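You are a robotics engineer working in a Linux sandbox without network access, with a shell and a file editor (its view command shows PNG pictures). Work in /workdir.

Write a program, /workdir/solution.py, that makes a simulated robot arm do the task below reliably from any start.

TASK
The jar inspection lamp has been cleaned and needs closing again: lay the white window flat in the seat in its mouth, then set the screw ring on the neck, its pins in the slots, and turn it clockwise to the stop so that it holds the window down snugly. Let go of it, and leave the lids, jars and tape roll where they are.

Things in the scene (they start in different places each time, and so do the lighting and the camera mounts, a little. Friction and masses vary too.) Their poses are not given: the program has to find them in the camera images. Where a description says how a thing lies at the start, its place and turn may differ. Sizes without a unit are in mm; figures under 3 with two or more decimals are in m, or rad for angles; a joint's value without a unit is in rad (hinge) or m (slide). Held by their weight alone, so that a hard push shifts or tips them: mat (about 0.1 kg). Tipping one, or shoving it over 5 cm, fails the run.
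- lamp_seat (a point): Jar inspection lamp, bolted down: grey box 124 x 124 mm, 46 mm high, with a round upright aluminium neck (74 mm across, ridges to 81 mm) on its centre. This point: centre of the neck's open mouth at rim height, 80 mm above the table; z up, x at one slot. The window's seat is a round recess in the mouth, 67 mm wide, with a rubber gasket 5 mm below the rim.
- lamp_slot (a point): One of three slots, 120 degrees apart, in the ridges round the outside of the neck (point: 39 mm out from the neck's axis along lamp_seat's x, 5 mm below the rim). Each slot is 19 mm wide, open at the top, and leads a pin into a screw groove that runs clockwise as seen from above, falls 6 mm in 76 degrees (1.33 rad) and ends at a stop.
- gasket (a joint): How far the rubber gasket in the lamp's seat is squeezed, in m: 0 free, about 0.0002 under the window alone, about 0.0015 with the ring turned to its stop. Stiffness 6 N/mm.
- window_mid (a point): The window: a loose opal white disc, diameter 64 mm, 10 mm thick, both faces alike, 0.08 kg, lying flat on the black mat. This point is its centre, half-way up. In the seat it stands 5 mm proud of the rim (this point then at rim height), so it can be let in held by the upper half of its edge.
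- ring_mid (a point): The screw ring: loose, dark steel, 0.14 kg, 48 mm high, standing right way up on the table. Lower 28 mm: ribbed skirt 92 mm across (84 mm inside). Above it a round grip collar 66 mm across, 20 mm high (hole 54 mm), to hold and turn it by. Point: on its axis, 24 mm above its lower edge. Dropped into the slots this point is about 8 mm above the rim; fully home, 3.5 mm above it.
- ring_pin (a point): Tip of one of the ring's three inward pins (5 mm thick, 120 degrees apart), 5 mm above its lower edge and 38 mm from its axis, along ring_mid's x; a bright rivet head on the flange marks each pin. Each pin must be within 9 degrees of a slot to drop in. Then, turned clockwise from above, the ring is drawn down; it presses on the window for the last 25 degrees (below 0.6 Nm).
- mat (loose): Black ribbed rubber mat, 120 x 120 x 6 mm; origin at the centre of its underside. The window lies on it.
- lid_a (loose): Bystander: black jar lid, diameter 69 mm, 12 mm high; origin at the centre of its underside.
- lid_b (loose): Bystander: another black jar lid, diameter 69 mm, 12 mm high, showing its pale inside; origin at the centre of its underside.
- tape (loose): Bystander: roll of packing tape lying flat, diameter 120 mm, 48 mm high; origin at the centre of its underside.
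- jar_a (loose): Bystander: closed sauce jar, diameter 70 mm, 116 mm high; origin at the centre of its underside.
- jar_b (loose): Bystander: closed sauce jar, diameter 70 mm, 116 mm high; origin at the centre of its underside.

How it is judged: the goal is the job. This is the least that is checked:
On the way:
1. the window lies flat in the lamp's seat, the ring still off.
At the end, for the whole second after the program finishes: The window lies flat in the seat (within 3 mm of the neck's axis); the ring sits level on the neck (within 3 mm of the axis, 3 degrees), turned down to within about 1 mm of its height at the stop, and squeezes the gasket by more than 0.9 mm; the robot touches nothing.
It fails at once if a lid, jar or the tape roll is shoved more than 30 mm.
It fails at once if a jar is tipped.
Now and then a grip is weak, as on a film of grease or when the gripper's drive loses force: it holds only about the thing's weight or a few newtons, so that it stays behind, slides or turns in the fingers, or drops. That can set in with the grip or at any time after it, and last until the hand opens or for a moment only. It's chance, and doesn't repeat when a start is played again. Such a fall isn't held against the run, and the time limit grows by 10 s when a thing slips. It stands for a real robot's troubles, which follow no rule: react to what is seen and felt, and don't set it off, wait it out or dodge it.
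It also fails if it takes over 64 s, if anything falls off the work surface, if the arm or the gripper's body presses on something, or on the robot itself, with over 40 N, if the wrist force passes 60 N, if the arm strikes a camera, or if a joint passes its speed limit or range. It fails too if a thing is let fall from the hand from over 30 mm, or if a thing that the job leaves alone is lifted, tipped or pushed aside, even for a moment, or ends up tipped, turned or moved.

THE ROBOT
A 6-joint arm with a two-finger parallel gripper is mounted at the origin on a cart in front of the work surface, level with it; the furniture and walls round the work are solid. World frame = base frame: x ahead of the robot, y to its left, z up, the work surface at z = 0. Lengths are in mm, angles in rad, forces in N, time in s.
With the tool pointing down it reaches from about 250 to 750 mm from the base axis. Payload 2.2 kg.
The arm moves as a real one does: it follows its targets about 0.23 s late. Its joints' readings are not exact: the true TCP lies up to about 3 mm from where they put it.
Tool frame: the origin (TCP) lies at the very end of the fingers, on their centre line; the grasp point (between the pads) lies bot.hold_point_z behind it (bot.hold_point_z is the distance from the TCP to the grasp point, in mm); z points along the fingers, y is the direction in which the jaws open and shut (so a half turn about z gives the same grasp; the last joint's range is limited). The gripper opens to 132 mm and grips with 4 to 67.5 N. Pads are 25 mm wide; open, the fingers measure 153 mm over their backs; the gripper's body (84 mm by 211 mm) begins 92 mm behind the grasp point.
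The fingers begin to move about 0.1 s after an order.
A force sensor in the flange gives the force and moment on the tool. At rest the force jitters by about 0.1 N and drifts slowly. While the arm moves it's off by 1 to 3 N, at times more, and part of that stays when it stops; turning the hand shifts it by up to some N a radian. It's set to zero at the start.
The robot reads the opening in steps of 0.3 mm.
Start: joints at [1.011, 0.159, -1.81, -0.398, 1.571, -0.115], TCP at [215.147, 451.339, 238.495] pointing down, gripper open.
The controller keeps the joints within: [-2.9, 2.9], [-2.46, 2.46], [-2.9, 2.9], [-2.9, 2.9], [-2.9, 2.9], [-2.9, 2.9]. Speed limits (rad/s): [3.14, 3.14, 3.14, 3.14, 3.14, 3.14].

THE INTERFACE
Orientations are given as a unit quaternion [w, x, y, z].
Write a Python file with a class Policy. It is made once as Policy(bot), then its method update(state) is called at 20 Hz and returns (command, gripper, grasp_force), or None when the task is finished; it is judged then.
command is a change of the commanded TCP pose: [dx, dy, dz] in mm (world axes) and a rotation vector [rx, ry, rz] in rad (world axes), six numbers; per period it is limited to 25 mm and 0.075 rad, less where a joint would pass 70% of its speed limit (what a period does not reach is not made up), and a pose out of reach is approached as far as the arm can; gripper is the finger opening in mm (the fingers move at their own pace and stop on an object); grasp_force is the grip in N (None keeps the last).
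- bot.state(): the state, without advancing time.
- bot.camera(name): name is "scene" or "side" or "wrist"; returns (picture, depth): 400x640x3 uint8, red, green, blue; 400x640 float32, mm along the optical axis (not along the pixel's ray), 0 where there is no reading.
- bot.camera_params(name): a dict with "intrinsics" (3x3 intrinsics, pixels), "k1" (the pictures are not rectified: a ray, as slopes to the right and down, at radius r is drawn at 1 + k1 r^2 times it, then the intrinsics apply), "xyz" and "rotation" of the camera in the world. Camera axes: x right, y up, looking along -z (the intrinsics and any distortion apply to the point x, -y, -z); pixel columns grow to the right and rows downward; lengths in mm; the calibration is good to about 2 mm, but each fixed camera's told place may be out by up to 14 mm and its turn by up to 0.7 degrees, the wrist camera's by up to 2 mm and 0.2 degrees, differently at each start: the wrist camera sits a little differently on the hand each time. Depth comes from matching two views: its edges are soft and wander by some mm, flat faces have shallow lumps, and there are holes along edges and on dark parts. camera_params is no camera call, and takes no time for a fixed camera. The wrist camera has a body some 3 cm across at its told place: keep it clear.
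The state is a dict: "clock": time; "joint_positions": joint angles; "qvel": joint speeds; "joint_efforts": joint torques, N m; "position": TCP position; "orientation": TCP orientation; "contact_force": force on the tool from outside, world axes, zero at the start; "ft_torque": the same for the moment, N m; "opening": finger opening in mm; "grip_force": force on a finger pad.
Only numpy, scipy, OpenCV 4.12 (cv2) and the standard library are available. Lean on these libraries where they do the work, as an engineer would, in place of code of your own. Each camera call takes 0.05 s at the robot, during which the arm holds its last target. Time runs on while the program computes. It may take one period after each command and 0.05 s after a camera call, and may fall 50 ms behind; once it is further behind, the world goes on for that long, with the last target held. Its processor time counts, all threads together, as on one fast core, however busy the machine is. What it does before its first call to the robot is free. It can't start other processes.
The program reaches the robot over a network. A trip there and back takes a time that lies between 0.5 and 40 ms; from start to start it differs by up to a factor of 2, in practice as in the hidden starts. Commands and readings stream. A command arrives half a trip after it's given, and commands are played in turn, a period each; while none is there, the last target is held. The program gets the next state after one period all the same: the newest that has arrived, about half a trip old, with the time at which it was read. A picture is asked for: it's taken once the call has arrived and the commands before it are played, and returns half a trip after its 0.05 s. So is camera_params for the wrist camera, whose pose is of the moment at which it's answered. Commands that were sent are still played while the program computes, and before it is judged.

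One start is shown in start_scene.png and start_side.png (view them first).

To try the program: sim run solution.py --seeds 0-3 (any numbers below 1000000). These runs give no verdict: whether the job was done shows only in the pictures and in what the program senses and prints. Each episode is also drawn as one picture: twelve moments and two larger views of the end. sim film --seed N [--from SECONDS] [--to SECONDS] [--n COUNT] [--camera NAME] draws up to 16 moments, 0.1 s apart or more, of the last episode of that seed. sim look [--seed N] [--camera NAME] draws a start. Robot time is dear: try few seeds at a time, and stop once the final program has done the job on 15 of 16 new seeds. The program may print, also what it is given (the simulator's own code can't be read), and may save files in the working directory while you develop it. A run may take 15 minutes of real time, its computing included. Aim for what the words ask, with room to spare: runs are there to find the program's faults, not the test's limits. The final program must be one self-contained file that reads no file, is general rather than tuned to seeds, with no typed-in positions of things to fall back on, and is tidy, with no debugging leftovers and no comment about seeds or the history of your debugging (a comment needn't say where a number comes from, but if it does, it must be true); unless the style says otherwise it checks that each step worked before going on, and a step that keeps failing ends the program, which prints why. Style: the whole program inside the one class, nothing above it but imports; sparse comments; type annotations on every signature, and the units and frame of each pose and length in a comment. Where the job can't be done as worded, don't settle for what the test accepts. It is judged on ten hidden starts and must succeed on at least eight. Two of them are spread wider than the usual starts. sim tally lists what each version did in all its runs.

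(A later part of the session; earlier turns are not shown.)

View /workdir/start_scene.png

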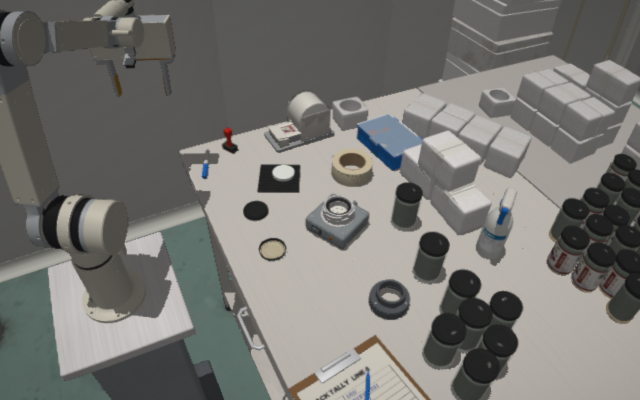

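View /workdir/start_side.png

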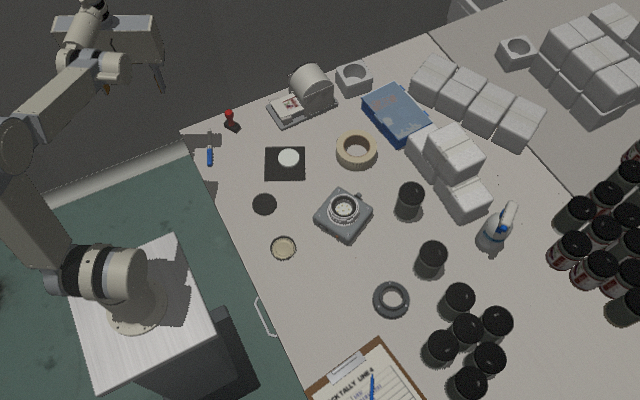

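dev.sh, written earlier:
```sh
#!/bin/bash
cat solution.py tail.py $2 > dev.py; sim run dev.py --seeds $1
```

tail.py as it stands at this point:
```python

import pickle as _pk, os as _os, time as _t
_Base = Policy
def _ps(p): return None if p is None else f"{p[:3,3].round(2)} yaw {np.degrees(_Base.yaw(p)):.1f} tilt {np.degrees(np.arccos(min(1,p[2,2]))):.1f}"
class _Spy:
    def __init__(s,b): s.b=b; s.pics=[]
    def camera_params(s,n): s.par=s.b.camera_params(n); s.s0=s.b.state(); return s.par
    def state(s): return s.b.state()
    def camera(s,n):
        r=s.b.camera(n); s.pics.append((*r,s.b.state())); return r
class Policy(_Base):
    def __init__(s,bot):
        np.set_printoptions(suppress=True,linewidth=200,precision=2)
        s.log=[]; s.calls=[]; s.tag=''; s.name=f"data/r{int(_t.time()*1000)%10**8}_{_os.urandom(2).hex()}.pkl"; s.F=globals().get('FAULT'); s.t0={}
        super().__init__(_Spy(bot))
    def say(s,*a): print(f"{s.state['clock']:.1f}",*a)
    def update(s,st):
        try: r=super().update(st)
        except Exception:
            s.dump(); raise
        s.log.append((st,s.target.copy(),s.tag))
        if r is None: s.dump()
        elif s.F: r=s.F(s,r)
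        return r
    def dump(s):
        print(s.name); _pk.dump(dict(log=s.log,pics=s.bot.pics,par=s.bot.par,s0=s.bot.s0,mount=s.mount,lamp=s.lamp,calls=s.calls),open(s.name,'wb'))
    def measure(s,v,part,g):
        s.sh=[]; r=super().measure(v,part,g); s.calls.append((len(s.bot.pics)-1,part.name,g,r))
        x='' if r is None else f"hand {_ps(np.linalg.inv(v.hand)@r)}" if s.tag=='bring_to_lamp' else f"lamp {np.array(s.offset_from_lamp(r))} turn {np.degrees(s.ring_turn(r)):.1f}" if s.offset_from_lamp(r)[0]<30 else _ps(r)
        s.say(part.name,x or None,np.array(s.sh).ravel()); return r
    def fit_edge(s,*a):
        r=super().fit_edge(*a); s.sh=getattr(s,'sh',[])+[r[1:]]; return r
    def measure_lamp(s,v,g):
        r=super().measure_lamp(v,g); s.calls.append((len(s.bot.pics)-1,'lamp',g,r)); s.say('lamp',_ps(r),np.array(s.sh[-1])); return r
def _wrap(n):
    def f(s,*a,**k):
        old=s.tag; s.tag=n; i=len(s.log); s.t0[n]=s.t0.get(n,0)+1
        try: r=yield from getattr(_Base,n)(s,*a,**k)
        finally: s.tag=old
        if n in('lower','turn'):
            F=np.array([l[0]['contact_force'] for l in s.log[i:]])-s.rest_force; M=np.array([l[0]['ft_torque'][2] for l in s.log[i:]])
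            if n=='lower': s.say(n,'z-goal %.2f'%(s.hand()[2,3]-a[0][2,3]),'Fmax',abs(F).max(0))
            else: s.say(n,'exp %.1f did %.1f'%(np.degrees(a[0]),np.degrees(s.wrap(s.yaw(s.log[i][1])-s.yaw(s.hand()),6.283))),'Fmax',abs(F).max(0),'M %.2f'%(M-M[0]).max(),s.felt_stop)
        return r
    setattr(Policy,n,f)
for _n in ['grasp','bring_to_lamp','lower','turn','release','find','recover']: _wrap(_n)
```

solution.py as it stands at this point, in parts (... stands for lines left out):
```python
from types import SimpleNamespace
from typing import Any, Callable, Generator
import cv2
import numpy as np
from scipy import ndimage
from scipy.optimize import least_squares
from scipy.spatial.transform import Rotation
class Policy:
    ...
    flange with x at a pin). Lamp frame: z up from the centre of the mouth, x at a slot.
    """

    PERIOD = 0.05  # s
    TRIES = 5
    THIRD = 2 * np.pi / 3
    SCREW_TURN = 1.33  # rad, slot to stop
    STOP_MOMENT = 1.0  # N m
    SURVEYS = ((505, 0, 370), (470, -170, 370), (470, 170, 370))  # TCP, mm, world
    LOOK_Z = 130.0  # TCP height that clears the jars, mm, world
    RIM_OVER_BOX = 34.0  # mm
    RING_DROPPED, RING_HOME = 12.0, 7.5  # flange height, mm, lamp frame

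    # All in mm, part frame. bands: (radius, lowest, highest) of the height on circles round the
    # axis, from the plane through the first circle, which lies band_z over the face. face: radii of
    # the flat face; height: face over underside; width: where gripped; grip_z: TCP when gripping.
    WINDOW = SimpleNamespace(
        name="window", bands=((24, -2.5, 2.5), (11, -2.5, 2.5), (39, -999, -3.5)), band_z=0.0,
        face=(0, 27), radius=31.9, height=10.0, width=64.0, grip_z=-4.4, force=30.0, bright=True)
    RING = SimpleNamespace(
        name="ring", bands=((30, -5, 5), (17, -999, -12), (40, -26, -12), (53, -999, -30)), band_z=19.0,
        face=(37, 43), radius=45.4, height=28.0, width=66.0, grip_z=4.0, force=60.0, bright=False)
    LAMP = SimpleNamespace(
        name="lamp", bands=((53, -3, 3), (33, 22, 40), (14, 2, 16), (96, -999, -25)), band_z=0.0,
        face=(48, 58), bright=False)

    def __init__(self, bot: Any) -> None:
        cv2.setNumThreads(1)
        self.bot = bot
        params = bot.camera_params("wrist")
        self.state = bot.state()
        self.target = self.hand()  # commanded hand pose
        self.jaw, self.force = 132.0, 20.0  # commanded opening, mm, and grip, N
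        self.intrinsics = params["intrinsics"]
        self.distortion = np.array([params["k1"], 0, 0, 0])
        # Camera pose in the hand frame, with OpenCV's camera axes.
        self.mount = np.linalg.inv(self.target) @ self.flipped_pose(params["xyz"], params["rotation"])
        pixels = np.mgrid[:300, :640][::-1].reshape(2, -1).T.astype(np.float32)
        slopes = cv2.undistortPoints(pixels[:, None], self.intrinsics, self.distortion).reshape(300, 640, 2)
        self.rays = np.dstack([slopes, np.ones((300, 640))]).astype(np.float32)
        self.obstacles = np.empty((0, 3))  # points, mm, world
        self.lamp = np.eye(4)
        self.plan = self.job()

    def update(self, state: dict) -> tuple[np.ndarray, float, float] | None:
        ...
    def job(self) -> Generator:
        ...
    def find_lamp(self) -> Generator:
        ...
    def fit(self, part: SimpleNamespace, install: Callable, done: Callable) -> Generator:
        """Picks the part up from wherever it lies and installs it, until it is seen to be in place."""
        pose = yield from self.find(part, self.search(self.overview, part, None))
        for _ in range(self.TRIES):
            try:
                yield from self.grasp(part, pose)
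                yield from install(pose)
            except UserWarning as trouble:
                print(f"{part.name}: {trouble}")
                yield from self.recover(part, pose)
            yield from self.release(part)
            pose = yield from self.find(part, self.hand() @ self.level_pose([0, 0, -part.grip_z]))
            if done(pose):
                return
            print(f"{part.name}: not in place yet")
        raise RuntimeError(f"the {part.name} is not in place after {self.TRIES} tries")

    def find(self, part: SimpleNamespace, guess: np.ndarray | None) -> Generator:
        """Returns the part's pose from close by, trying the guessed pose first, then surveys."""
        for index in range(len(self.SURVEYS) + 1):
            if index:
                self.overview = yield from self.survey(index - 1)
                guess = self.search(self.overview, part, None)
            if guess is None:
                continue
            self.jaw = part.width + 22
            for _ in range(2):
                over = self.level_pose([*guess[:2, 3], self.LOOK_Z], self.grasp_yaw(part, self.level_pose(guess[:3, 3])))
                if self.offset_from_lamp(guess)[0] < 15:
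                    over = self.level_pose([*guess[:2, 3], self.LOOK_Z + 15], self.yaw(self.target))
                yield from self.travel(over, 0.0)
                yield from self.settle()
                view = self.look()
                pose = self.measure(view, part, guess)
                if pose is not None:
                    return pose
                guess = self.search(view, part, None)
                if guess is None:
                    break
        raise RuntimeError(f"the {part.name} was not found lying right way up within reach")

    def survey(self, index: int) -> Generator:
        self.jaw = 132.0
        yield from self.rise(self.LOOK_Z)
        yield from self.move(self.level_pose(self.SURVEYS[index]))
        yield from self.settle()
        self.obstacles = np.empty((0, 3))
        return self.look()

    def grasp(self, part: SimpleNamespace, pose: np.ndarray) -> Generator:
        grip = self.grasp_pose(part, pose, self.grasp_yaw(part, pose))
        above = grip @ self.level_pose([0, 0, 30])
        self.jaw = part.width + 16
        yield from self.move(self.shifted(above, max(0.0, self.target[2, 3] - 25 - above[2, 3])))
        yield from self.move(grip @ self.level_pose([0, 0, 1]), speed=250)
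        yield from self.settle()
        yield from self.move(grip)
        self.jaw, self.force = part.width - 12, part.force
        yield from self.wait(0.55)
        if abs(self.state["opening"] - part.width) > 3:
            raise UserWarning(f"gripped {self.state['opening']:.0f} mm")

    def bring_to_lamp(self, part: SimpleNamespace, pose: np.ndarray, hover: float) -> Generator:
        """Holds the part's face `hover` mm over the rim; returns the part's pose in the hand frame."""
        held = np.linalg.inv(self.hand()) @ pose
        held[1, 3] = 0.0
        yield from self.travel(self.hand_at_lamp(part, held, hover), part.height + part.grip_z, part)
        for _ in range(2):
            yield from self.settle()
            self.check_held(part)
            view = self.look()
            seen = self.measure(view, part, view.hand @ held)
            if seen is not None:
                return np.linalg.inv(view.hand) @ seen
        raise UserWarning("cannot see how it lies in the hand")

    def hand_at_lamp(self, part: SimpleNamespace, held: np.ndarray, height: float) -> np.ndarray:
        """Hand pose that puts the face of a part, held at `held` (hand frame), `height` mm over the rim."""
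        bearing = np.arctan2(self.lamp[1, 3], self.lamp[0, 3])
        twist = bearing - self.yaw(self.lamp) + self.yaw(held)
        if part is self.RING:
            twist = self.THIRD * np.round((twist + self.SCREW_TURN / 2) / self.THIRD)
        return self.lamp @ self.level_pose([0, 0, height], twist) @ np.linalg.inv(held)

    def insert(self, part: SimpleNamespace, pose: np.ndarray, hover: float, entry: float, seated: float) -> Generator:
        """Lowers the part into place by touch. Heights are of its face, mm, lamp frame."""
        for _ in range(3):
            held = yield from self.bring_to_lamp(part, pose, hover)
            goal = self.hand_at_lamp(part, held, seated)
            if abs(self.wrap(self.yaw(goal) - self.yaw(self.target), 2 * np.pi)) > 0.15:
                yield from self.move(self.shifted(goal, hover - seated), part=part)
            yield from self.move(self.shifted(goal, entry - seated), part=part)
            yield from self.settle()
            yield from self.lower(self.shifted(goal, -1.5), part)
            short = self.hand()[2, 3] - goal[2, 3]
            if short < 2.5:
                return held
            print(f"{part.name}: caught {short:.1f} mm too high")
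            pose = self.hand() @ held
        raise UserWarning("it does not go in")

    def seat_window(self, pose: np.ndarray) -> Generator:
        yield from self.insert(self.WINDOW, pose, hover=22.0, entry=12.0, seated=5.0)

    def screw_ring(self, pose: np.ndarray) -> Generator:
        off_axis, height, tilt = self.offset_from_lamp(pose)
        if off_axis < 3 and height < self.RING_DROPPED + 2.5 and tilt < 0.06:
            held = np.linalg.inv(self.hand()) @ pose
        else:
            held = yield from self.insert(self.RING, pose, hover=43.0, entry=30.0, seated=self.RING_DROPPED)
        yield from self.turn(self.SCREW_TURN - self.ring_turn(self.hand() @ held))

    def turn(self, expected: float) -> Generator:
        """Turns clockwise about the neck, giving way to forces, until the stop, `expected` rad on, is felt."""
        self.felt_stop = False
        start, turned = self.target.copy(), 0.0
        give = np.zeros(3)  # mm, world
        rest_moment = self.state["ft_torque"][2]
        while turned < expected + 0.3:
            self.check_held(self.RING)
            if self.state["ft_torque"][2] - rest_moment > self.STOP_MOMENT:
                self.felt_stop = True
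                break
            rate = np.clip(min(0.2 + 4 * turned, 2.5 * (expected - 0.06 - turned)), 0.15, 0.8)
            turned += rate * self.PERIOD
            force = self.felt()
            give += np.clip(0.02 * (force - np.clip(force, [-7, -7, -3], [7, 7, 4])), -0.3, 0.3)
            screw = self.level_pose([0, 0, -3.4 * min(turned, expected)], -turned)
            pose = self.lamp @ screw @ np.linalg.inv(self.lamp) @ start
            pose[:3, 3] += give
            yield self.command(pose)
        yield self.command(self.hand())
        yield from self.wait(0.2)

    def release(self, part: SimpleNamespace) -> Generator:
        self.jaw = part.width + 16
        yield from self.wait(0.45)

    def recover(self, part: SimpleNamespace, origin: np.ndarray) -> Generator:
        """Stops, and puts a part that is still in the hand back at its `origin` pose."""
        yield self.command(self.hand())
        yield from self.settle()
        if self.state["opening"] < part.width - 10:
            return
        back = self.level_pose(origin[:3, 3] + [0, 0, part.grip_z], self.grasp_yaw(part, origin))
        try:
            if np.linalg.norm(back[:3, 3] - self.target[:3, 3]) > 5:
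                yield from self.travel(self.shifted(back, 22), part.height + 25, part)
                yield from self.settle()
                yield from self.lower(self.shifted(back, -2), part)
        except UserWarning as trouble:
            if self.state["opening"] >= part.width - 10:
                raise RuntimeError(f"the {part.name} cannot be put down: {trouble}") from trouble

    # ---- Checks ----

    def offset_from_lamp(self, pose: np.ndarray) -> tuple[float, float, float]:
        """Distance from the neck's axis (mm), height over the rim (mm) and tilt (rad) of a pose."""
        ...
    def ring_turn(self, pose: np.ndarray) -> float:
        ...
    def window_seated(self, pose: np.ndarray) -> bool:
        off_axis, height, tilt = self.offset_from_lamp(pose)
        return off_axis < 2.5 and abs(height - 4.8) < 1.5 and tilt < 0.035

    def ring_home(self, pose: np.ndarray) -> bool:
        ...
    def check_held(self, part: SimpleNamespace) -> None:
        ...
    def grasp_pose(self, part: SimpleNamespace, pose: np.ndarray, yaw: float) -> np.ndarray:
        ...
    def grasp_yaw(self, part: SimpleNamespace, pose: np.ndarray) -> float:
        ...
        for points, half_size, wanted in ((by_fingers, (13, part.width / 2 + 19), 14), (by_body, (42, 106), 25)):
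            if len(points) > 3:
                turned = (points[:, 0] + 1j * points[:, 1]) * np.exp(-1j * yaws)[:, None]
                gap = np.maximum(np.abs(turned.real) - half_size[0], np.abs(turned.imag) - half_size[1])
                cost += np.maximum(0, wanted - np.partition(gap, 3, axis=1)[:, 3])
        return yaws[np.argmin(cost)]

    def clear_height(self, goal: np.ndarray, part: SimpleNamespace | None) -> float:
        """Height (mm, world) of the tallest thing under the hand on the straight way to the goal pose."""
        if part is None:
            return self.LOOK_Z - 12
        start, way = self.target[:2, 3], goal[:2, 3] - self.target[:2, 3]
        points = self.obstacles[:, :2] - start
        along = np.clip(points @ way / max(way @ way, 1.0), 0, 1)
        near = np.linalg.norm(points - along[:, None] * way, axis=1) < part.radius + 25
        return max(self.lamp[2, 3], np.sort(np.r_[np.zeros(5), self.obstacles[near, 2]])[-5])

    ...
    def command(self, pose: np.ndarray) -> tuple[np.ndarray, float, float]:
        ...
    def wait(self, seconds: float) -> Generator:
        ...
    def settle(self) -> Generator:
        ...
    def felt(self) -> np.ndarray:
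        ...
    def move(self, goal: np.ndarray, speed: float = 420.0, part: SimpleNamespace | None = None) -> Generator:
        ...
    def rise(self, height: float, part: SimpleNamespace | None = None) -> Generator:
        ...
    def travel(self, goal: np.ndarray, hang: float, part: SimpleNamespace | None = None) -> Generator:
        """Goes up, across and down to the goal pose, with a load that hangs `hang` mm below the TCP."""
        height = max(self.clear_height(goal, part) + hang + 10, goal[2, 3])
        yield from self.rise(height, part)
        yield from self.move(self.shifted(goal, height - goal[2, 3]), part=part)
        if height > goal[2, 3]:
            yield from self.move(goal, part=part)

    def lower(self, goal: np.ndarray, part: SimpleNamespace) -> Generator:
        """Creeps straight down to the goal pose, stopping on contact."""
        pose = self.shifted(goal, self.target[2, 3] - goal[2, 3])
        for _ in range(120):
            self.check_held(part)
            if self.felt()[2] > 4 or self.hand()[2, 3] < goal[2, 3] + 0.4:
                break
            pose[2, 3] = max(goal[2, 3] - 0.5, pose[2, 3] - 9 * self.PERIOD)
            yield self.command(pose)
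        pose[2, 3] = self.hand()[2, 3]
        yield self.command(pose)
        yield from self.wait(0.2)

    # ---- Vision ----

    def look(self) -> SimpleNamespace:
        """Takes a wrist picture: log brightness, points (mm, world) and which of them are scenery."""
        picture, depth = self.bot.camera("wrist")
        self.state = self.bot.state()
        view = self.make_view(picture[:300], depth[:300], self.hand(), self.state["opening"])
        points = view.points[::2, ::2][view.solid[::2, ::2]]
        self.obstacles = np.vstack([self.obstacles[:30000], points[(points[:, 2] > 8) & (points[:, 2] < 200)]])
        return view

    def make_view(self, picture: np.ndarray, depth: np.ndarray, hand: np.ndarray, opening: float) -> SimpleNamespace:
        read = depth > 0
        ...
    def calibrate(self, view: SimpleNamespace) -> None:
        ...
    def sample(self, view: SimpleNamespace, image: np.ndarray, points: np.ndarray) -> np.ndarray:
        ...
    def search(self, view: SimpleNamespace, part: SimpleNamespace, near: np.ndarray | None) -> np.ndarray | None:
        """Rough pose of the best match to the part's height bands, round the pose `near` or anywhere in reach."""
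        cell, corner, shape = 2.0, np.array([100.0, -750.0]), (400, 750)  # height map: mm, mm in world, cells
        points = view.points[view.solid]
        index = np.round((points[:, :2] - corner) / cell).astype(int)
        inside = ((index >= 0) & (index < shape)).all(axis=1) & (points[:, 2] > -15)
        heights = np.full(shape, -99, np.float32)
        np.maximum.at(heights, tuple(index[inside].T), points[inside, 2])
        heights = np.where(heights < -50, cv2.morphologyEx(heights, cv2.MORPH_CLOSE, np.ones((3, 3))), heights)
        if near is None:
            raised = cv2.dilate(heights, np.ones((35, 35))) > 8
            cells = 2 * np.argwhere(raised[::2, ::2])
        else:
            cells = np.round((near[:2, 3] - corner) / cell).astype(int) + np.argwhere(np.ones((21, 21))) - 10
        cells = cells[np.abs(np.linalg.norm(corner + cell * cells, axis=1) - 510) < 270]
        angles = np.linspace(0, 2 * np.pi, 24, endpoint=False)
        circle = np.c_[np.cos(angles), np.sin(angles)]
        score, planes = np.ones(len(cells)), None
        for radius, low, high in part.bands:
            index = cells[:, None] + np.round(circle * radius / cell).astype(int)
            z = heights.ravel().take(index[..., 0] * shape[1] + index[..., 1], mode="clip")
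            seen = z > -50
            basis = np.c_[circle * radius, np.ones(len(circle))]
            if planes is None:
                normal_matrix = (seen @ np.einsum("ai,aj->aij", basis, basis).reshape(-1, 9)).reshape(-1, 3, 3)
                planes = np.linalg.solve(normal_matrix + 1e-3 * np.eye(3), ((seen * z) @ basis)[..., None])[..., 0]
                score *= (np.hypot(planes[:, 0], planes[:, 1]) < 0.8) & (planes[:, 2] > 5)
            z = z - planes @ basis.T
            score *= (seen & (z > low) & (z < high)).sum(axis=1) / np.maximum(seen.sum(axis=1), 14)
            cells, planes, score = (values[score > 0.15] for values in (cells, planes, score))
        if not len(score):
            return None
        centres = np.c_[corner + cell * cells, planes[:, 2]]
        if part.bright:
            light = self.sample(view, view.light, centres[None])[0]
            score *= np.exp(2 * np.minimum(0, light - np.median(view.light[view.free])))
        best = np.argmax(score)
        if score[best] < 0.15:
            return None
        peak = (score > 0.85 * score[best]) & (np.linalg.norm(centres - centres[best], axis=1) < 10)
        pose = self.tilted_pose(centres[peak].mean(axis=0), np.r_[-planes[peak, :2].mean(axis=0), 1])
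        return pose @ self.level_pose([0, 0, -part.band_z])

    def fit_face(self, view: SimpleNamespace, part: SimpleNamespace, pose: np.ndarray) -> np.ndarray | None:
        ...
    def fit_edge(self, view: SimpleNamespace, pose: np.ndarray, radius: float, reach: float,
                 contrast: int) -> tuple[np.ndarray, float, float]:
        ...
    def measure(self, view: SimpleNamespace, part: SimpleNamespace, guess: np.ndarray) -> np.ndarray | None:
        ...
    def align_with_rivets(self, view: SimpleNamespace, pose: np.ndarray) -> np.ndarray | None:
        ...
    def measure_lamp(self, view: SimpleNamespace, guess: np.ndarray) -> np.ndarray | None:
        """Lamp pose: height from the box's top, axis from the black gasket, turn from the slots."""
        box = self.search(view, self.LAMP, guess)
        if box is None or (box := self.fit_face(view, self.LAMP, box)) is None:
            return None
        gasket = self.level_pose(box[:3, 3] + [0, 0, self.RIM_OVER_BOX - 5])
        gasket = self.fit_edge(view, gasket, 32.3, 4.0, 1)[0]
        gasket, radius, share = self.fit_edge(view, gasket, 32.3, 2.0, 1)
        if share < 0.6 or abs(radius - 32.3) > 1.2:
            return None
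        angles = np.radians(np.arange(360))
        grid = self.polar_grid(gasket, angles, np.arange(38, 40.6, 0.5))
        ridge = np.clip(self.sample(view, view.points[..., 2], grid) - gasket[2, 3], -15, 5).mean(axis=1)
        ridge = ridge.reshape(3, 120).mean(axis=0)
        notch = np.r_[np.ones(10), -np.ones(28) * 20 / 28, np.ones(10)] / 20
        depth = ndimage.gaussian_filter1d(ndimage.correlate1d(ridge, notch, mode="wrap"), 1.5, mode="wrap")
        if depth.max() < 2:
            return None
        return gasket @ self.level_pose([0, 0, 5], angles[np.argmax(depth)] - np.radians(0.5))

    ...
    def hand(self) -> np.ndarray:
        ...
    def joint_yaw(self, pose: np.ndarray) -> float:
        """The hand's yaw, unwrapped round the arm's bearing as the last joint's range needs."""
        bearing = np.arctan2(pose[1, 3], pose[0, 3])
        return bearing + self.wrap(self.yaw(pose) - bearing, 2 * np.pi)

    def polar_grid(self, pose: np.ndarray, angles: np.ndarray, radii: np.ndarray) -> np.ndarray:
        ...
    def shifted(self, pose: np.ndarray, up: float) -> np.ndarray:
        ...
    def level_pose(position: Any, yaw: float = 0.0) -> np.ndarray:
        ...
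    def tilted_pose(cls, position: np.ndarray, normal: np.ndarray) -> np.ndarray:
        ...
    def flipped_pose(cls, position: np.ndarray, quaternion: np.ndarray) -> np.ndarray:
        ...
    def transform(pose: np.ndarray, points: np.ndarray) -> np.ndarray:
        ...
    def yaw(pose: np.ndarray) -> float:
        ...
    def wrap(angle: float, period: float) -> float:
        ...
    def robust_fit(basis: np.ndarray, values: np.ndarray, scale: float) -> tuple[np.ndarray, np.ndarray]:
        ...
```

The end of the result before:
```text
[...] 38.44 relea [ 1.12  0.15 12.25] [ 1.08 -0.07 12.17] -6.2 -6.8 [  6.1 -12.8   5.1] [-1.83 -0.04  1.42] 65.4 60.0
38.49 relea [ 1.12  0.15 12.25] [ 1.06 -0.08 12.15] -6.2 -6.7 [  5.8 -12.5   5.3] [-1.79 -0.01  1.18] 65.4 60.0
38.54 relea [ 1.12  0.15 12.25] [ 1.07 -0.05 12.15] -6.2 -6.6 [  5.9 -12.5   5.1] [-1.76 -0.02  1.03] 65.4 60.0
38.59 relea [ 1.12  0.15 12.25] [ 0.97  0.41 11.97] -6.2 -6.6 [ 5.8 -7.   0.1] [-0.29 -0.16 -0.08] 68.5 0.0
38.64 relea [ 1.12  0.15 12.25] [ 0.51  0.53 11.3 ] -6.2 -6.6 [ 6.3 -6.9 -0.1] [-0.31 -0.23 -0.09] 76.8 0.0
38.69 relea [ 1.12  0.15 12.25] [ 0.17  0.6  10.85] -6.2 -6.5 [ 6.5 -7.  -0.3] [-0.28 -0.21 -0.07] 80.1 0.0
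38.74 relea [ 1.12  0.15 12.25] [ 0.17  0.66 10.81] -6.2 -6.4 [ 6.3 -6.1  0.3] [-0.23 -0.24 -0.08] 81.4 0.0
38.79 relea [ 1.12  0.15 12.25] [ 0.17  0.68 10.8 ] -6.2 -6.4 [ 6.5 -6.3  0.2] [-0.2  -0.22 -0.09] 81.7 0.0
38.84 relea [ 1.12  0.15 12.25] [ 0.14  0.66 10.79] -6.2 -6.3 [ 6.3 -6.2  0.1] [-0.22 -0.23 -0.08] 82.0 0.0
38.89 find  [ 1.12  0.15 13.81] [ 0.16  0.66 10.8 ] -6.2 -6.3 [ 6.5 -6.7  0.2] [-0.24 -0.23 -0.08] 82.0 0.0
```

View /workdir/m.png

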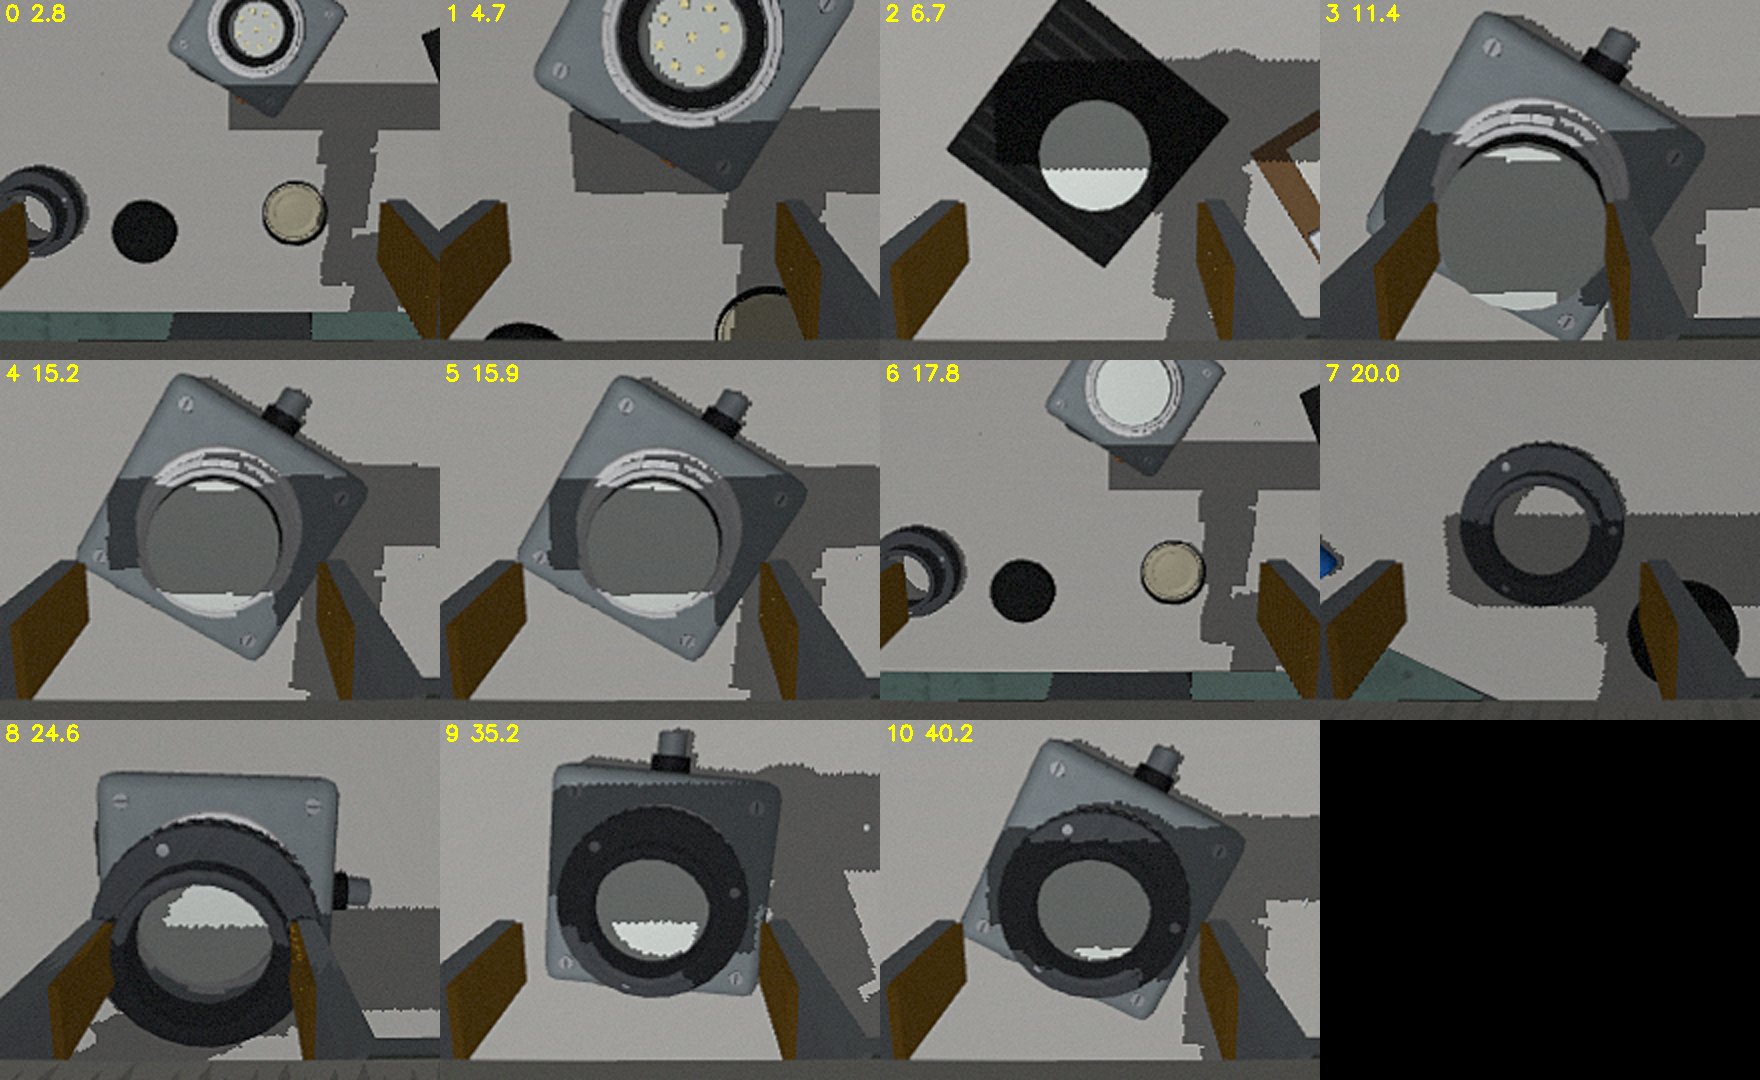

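```bash
cd /workdir; cat > ed.py <<'E'
import re
s=open('solution.py').read()
def rep(a,b):
    global s
    assert s.count(a)==1,(s.count(a),a)
    s=s.replace(a,b)
def fn(name,new):
    global s
    m=re.search(r'    def %s\(.*?(?=\n\n    (def |# ----|@)|\Z)'%name,s,re.S); assert m,name
    s=s[:m.start()]+new.strip('\n')+s[m.end():]
def save(): open('solution.py','w').write(s)
E
cat > e1.py <<'E'
from ed import *
rep("((505, 0, 370), (470, -170, 370), (470, 170, 370))","((480, 0, 390), (420, -200, 350), (420, 200, 350))")
rep("STOP_MOMENT = 1.0","STOP_MOMENT = 0.9")
rep("height: face over underside;","height: overall;")
rep("height=28.0","height=48.0")
rep("        self.lamp = np.eye(4)\n","""        self.overview: SimpleNamespace | None = None
        self.lamp = np.eye(4)
        self.rest_force = np.zeros(3)
        self.felt_stop = False
""")
rep("""                yield from install(pose)
            except UserWarning as trouble:
                print(f"{part.name}: {trouble}")
""","""                yield from install(pose)
            except UserWarning as trouble:
                print(f"{part.name}: {trouble}")
""")
fn('find','''
    def find(self, part: SimpleNamespace, guess: np.ndarray | None) -> Generator:
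        """Returns the part's pose from close by, trying the guessed pose first, then surveys."""
        for index in range(len(self.SURVEYS) + 1):
            if index:
                self.overview = yield from self.survey(index - 1)
                guess = self.search(self.overview, part, None)
            for _ in range(3):
                if guess is None:
                    break
                self.jaw = part.width + 22
                if self.offset_from_lamp(guess)[0] < 15:
                    over = self.level_pose([*guess[:2, 3], self.LOOK_Z + 10], self.yaw(self.target))
                else:
                    over = self.level_pose([*guess[:2, 3], self.LOOK_Z], self.grasp_yaw(part, guess, True)[0])
                yield from self.travel(over)
                yield from self.settle()
                view, later = self.look(), self.look()
                self.note_obstacles(later, 90.0)
                pose = self.measure(later, part, guess)
                if pose is None:
                    guess = self.search(later, part, None)
                elif self.lies_still(part, pose, view, later):
                    return pose
                else:
                    guess = pose
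        raise RuntimeError(f"the {part.name} was not found lying right way up within reach")
''')
rep("""        self.obstacles = np.empty((0, 3))
        return self.look()
""","""        view = self.look()
        self.note_obstacles(view, np.inf)
        return view
""")
fn('grasp','''
    def grasp(self, part: SimpleNamespace, pose: np.ndarray) -> Generator:
        yaw, room = self.grasp_yaw(part, pose)
        if room < 0:
            raise RuntimeError(f"there is no room for the hand round the {part.name}")
        grip = self.grasp_pose(part, pose, yaw)
        above = grip @ self.level_pose([0, 0, 25])
        self.jaw = part.width + 16
        yield from self.move(self.shifted(above, max(0.0, self.target[2, 3] - 5 - above[2, 3])))
        if grip[2, 2] < 0.999:
            yield from self.move(above)
        yield from self.move(grip @ self.level_pose([0, 0, 1]), speed=250)
        yield from self.settle()
        yield from self.move(grip)
        self.jaw, self.force = part.width - 14, part.force
        yield from self.wait(0.5)
        if abs(self.state["opening"] - part.width) > 3.5:
            raise UserWarning(f"gripped {self.state['opening']:.0f} mm")
''')
rep("""        yield from self.travel(self.hand_at_lamp(part, held, hover), part.height + part.grip_z, part)
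""","""        if self.offset_from_lamp(pose)[0] < 15:  # it may be caught on the neck
            yield from self.move(self.shifted(self.target, 8), speed=15, part=part)
        yield from self.travel(self.hand_at_lamp(part, held, hover), part)
""")
fn('insert','''
    def insert(self, part: SimpleNamespace, pose: np.ndarray, hover: float, entry: float, seated: float) -> Generator:
        """Lowers the part into place by touch and returns its pose in the hand frame.
        The heights are those of its face, mm, lamp frame."""
        for nudges in self.NUDGES:
            held = yield from self.bring_to_lamp(part, pose, hover)
            goal = self.hand_at_lamp(part, held, seated)
            start = self.shifted(goal, entry - seated)
            if abs(self.joint_yaw(goal) - self.joint_yaw(self.target)) > 0.15:
                yield from self.move(self.shifted(goal, hover - seated), part=part)
            for x, y in nudges:
                nudge = self.level_pose([x, y, 0])
                yield from self.move(nudge @ start, part=part)
                yield from self.settle()
                yield from self.lower(nudge @ self.shifted(goal, -1.0), part)
                short = self.hand()[2, 3] - goal[2, 3]
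                if short < 2.5:
                    return held
                print(f"{part.name}: caught {short:.1f} mm too high")
                start = self.shifted(goal, short + 2.5)
                yield from self.move(nudge @ start, part=part)
            pose = self.hand() @ held
        raise UserWarning("it does not go in")
''')
rep("    RIM_OVER_BOX","    NUDGES = (((0, 0), (1.5, 0), (-1.5, 0)), ((0, 1.5), (0, -1.5), (0, 0)))  # tried when caught, mm, world\n    RIM_OVER_BOX")
rep("hover=22.0, entry=12.0","hover=24.0, entry=13.5")
rep("hover=43.0, entry=30.0","hover=53.0, entry=32.0")
rep("expected + 0.3:","expected + 0.22:")
fn('recover','''
    def recover(self, part: SimpleNamespace, origin: np.ndarray) -> Generator:
        """Stops, and puts a part that is still in the hand back at its `origin` pose."""
        yield from self.settle()
        back = self.grasp_pose(part, origin, self.grasp_yaw(part, origin)[0])
        if not self.holds(part) or np.linalg.norm(back[:3, 3] - self.target[:3, 3]) < 8:
            return
        try:
            yield from self.travel(self.shifted(back, 22), part)
            yield from self.settle()
            yield from self.lower(self.shifted(back, -1), part)
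        except UserWarning as trouble:
            if self.holds(part):
                raise RuntimeError(f"the {part.name} cannot be put down: {trouble}") from trouble
''')
rep("off_axis < 2.5 and abs(height - 4.8) < 1.5 and tilt < 0.035","off_axis < 3.5 and abs(height - 5) < 1.6 and tilt < 0.035")
fn('check_held','''
    def holds(self, part: SimpleNamespace) -> bool:
        return self.state["opening"] > part.width - 8

    def check_held(self, part: SimpleNamespace) -> None:
        if not self.holds(part):
            raise UserWarning("slipped out of the hand")
        if np.linalg.norm(self.felt()) > 28:
            raise UserWarning("it is stuck")

    def lies_still(self, part: SimpleNamespace, pose: np.ndarray, view: SimpleNamespace, later: SimpleNamespace) -> bool:
        grid = self.polar_grid(pose, np.linspace(0, 2 * np.pi, 60), part.radius + np.arange(-8.0, 9))
        before, after = (self.sample(each, cv2.blur(each.light, (3, 3)), grid) for each in (view, later))
        return np.mean(np.abs(after - before) > 0.25) < 0.03
''')
fn('grasp_yaw','''
    def grasp_yaw(self, part: SimpleNamespace, pose: np.ndarray, rough: bool = False) -> tuple[float, float]:
        """The yaw, near the arm's bearing, that keeps the fingers and the gripper's body clear,
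        and the room (mm) that it leaves. A rough pose is taken to be level."""
        if rough:
            pose = self.level_pose(pose[:3, 3])
        local = self.transform(np.linalg.inv(self.grasp_pose(part, pose, 0.0)), self.obstacles)
        radius = np.hypot(local[:, 0], local[:, 1])
        by_fingers = local[(radius > part.radius + 7) & (radius < 80) & (local[:, 2] > -1)]
        by_body = local[(radius < 150) & (local[:, 2] > 95)]
        bearing = np.arctan2(pose[1, 3], pose[0, 3])
        yaws = bearing + np.linspace(-1.6, 1.6, 33)
        cost, room = np.abs(yaws - bearing), np.full(len(yaws), np.inf)
        for points, half_size, wanted in ((by_fingers, (13, part.width / 2 + 19), 14), (by_body, (42, 106), 25)):
            if len(points) > 3:
                turned = (points[:, 0] + 1j * points[:, 1]) * np.exp(-1j * yaws)[:, None]
                gaps = np.maximum(np.abs(turned.real) - half_size[0], np.abs(turned.imag) - half_size[1])
                gap = np.partition(gaps, 3, axis=1)[:, 3]
                cost += np.maximum(0, wanted - gap) + 100 * (gap < 0)
                room = np.minimum(room, gap)
        return yaws[np.argmin(cost)], room[np.argmin(cost)]
''')
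fn('clear_height','''
    def carry_height(self, goal: np.ndarray, part: SimpleNamespace) -> float:
        """TCP height (mm, world) at which the part, however far it slides down, clears the way to the goal pose."""
        start, way = self.target[:2, 3], goal[:2, 3] - self.target[:2, 3]
        points = self.obstacles[:, :2] - start
        along = np.clip(points @ way / max(way @ way, 1.0), 0, 1)
        near = np.linalg.norm(points - along[:, None] * way, axis=1) < 75
        return max(self.lamp[2, 3], np.sort(np.r_[np.zeros(5), self.obstacles[near, 2]])[-5]) + part.height + 5

    def note_obstacles(self, view: SimpleNamespace, renew: float) -> None:
        """Adds what the view shows, forgetting the low things known within `renew` mm of the hand."""
        old, new = self.obstacles, view.points[::2, ::2][view.solid[::2, ::2]]
        keep = (np.linalg.norm(old[:, :2] - view.hand[:2, 3], axis=1) > renew) | (old[:, 2] > self.LOOK_Z - 20)
        near = np.linalg.norm(new[:, :2] - view.hand[:2, 3], axis=1) < renew + 70
        self.obstacles = np.vstack([old[keep], new[near & (new[:, 2] > -10)]])
''')
fn('travel','''
    def travel(self, goal: np.ndarray, part: SimpleNamespace | None = None) -> Generator:
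        """Goes up, across and down to the goal pose."""
        height = max(self.LOOK_Z if part is None else self.carry_height(goal, part), goal[2, 3])
        yield from self.rise(height, part)
        yield from self.move(self.shifted(goal, height - goal[2, 3]), part=part)
        if height > goal[2, 3]:
            yield from self.move(goal, part=part)
''')
fn('lower','''
    def lower(self, goal: np.ndarray, part: SimpleNamespace) -> Generator:
        """Creeps straight down to the goal pose, stopping on contact."""
        pose = self.shifted(goal, self.target[2, 3] - goal[2, 3])
        for _ in range(120):
            self.check_held(part)
            error = goal[:3, 3] - self.hand()[:3, 3]
            if self.felt()[2] > 4 or error[2] > -0.5:
                break
            pose[:2, 3] += 0.08 * error[:2] + 0.03 * self.excess(self.felt()[:2], 2.0)
            pose[2, 3] = max(goal[2, 3] - 0.7, pose[2, 3] - 10 * self.PERIOD)
            yield self.command(pose)
        pose[2, 3] = self.hand()[2, 3]
        yield self.command(pose)
        yield from self.wait(0.2)
''')
rep("""            force = self.felt()
            give += np.clip(0.02 * (force - np.clip(force, [-7, -7, -3], [7, 7, 4])), -0.3, 0.3)
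""","""            give += np.clip(0.02 * self.excess(self.felt(), np.array([7, 7, 3.5])), -0.3, 0.3)
""")
fn('wrap','''
    def excess(values: np.ndarray, dead_band: np.ndarray | float) -> np.ndarray:
        return values - np.clip(values, -dead_band, dead_band)
''')
rep("bearing + self.wrap(self.yaw(pose) - bearing, 2 * np.pi)","bearing + (self.yaw(pose) - bearing + np.pi) % (2 * np.pi) - np.pi")
rep("""        view = self.make_view(picture[:300], depth[:300], self.hand(), self.state["opening"])
        points = view.points[::2, ::2][view.solid[::2, ::2]]
        self.obstacles = np.vstack([self.obstacles[:30000], points[(points[:, 2] > 8) & (points[:, 2] < 200)]])
        return view

    def make_view(self, picture: np.ndarray, depth: np.ndarray, hand: np.ndarray, opening: float) -> SimpleNamespace:
""","""        picture, depth, hand, opening = picture[:300], depth[:300], self.hand(), self.state["opening"]
""")
rep("""        best = np.argmax(score)
""","""        if part is self.RING:  # the bare neck resembles it
            score *= np.linalg.norm(centres - self.lamp[:3, 3], axis=1) > 15
        best = np.argmax(score)
""")
save()
E
python3 e1.py; sed -i 's/s.wrap(s.yaw(s.log\[i\]\[1\])-s.yaw(s.hand()),6.283)/s.joint_yaw(s.log[i][1])-s.joint_yaw(s.hand())/' tail.py
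sed -i "s/f\"lamp {np.array(s.offset_from_lamp(r))}/f\"lamp {r[:3,3]-s.lamp[:3,3]} tilt {np.degrees(s.offset_from_lamp(r)[2]):.1f}/" tail.py; ./dev.sh 1-6
```

```text
seed 1: ran (16.08 s, 0.44 s of it while the program computed)
  peaks (forces smoothed over 0.04 s; joint_speed as a share of its limit): {'wrist_N': 1.49, 'joint_speed': 0.39}
  printed:
    4.8 lamp None [33.86  0.87]
    5.3 lamp None [33.85  0.77]
    9.7 lamp None [33.83  0.8 ]
    10.2 lamp None [33.84  0.88]
    14.2 lamp None [33.85  0.74]
    14.7 lamp None [33.85  0.78]
    Giving up: the lamp's mouth and slots were not found
    data/r17701543_5cf7.pkl
seed 2: ran (43.52 s, 0.82 s of it while the program computed)
  peaks (forces smoothed over 0.04 s; joint_speed as a share of its limit): {'wrist_N': 11.25, 'joint_speed': 0.42}
  printed:
    4.8 lamp None [33.27  0.54]
    5.2 lamp [551.9  -19.05  81.38] yaw 91.5 tilt 0.0 [33.3   0.62]
    7.2 window [ 501.21 -264.3    17.84] yaw 0.0 tilt 0.0 [31.28  0.99 31.27  0.99 32.09  1.  ]
    window: slipped out of the hand
    12.6 window [ 495.   -262.96   17.93] yaw 0.0 tilt 0.0 [31.74  0.94 31.83  0.95 32.09  1.  ]
    window: not in place yet
    17.4 window hand [1.   0.1  4.06] yaw 2.0 tilt 0.0 [31.93  1.   31.88  1.   32.2   0.39]
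    19.7 lower z-goal -0.04 Fmax [4.92 0.5  7.32]
    21.6 window lamp [-0.31  0.18  5.19] tilt 0.0 turn 91.5 [31.54  0.7  32.07  0.76 31.35  0.61]
    23.6 ring [533.44 226.27  30.  ] yaw 99.0 tilt 0.0 [45.43  0.98 45.43  0.98 45.47  0.93]
    ring: slipped out of the hand
    28.6 ring [529.33 223.44  30.05] yaw 105.0 tilt 0.0 [45.58  1.   45.6   1.   45.45  0.94]
    ring: not in place yet
    33.3 ring hand [ 0.59 -0.38 -4.2 ] yaw 80.6 tilt 0.0 [45.81  0.86 45.52  1.   45.69  0.95]
    36.8 lower z-goal 0.65 Fmax [1.78 0.67 6.39]
    40.3 turn exp 76.2 did 77.4 Fmax [3.51 7.89 6.25] M 1.54 True
    42.1 ring lamp [ 0.17 -0.05  7.76] tilt 0.0 turn 75.5 [45.52  0.99 45.55  0.99 45.54  0.86]
    The lamp is closed.
    data/r17701436_093d.pkl
seed 3: ran (15.62 s, 0.21 s of it while the program computed)
  peaks (forces smoothed over 0.04 s; joint_speed as a share of its limit): {'wrist_N': 1.64, 'joint_speed': 0.43}
  printed:
    4.7 lamp None [33.2   0.57]
    5.1 lamp None [33.15  0.53]
    9.2 lamp None [33.08  0.52]
    9.6 lamp None [33.02  0.54]
    13.7 lamp None [33.62  0.62]
    14.2 lamp None [33.13  0.47]
    Giving up: the lamp's mouth and slots were not found
    data/r17701440_5240.pkl
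seed 4: ran (15.67 s, 0.05 s of it while the program computed)
  peaks (forces smoothed over 0.04 s; joint_speed as a share of its limit): {'wrist_N': 1.51, 'joint_speed': 0.37}
  printed:
    4.7 lamp None [33.79  0.79]
    5.1 lamp None [33.79  0.73]
    9.4 lamp None [33.81  0.78]
    9.8 lamp None [33.79  0.77]
    13.9 lamp None [33.83  0.82]
    14.4 lamp None [33.84  0.79]
    Giving up: the lamp's mouth and slots were not found
    data/r17701439_2b41.pkl
seed 5: ran (33.91 s, 0.7 s of it while the program computed)
  peaks (forces smoothed over 0.04 s; joint_speed as a share of its limit): {'wrist_N': 13.02, 'joint_speed': 0.38}
  printed:
    4.9 lamp None [32.65  0.36]
    5.4 lamp [601.44  31.21  81.75] yaw 105.5 tilt 0.0 [32.9   0.61]
    7.1 window [433.68 143.29  17.62] yaw 0.0 tilt 0.0 [31.32  0.98 31.36  0.99 32.05  0.98]
    11.9 window hand [ 0.51 -0.03  4.14] yaw -3.0 tilt 0.0 [31.34  1.   31.49  1.   31.37  0.78]
    14.2 lower z-goal -0.10 Fmax [4.51 0.44 6.66]
    16.0 window lamp [-0.48 -0.2   5.1 ] tilt 0.0 turn -14.5 [30.7   0.58 31.19  0.66 31.18  0.89]
    18.0 ring [ 529.74 -185.38   30.11] yaw 0.0 tilt 0.0 [45.38  0.99 45.36  0.99 45.31  0.93]
    23.7 ring hand [ 0.59 -0.29 -4.16] yaw 20.9 tilt 0.1 [45.63  0.93 45.63  0.97 45.53  0.94]
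    27.3 lower z-goal 0.40 Fmax [1.29 3.9  6.37]
    30.6 turn exp 76.1 did 76.5 Fmax [8.24 2.41 8.1 ] M 1.73 True
    32.5 ring lamp [0.52 0.3  7.75] tilt 0.0 turn 77.5 [45.62  1.   45.63  0.99 45.38  0.94]
    The lamp is closed.
    data/r17721041_733d.pkl
seed 6: ran (31.57 s, 0.77 s of it while the program computed)
  peaks (forces smoothed over 0.04 s; joint_speed as a share of its limit): {'wrist_N': 8.69, 'joint_speed': 0.41}
  printed:
    4.7 lamp [577.53 -14.61  80.45] yaw 111.5 tilt 0.0 [33.29  0.63]
    6.5 window [549.9  181.31  16.91] yaw 0.0 tilt 0.0 [31.57  1.   31.71  1.   32.15  0.95]
    11.0 window hand [0.66 0.03 4.83] yaw 1.4 tilt 0.0 [31.83  1.   32.1   1.   31.45  1.  ]
    13.1 lower z-goal 1.63 Fmax [3.76 0.97 9.54]
    15.0 window lamp [ 0.63 -0.28  5.41] tilt 0.0 turn -8.5 [31.61  0.99 31.64  0.99 31.45  1.  ]
    16.8 ring [ 607.89 -183.77   29.21] yaw 80.0 tilt 0.0 [45.7   1.   45.72  1.   45.57  0.97]
    21.3 ring hand [ 0.71 -0.1  -3.77] yaw 96.4 tilt 0.0 [45.87  1.   45.92  0.97 45.85  0.95]
    24.9 lower z-goal 0.96 Fmax [1.46 0.94 8.34]
    28.4 turn exp 76.2 did 77.8 Fmax [6.01 9.79 7.96] M 2.16 True
    30.2 ring lamp [-0.26 -0.46  8.15] tilt 0.0 turn 76.5 [45.87  0.99 45.85  0.98 45.64  0.93]
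    The lamp is closed.
    data/r17722235_d467.pkl
seed 1 drawn, picture: /workdir/pics/film_26_1.png
seed 2 drawn, picture: /workdir/pics/film_26_2.png
seed 3 drawn, picture: /workdir/pics/film_26_3.png
seed 4 drawn, picture: /workdir/pics/film_26_4.png
seed 5 drawn, picture: /workdir/pics/film_26_5.png
seed 6 drawn, picture: /workdir/pics/film_26_6.png
6 run
```

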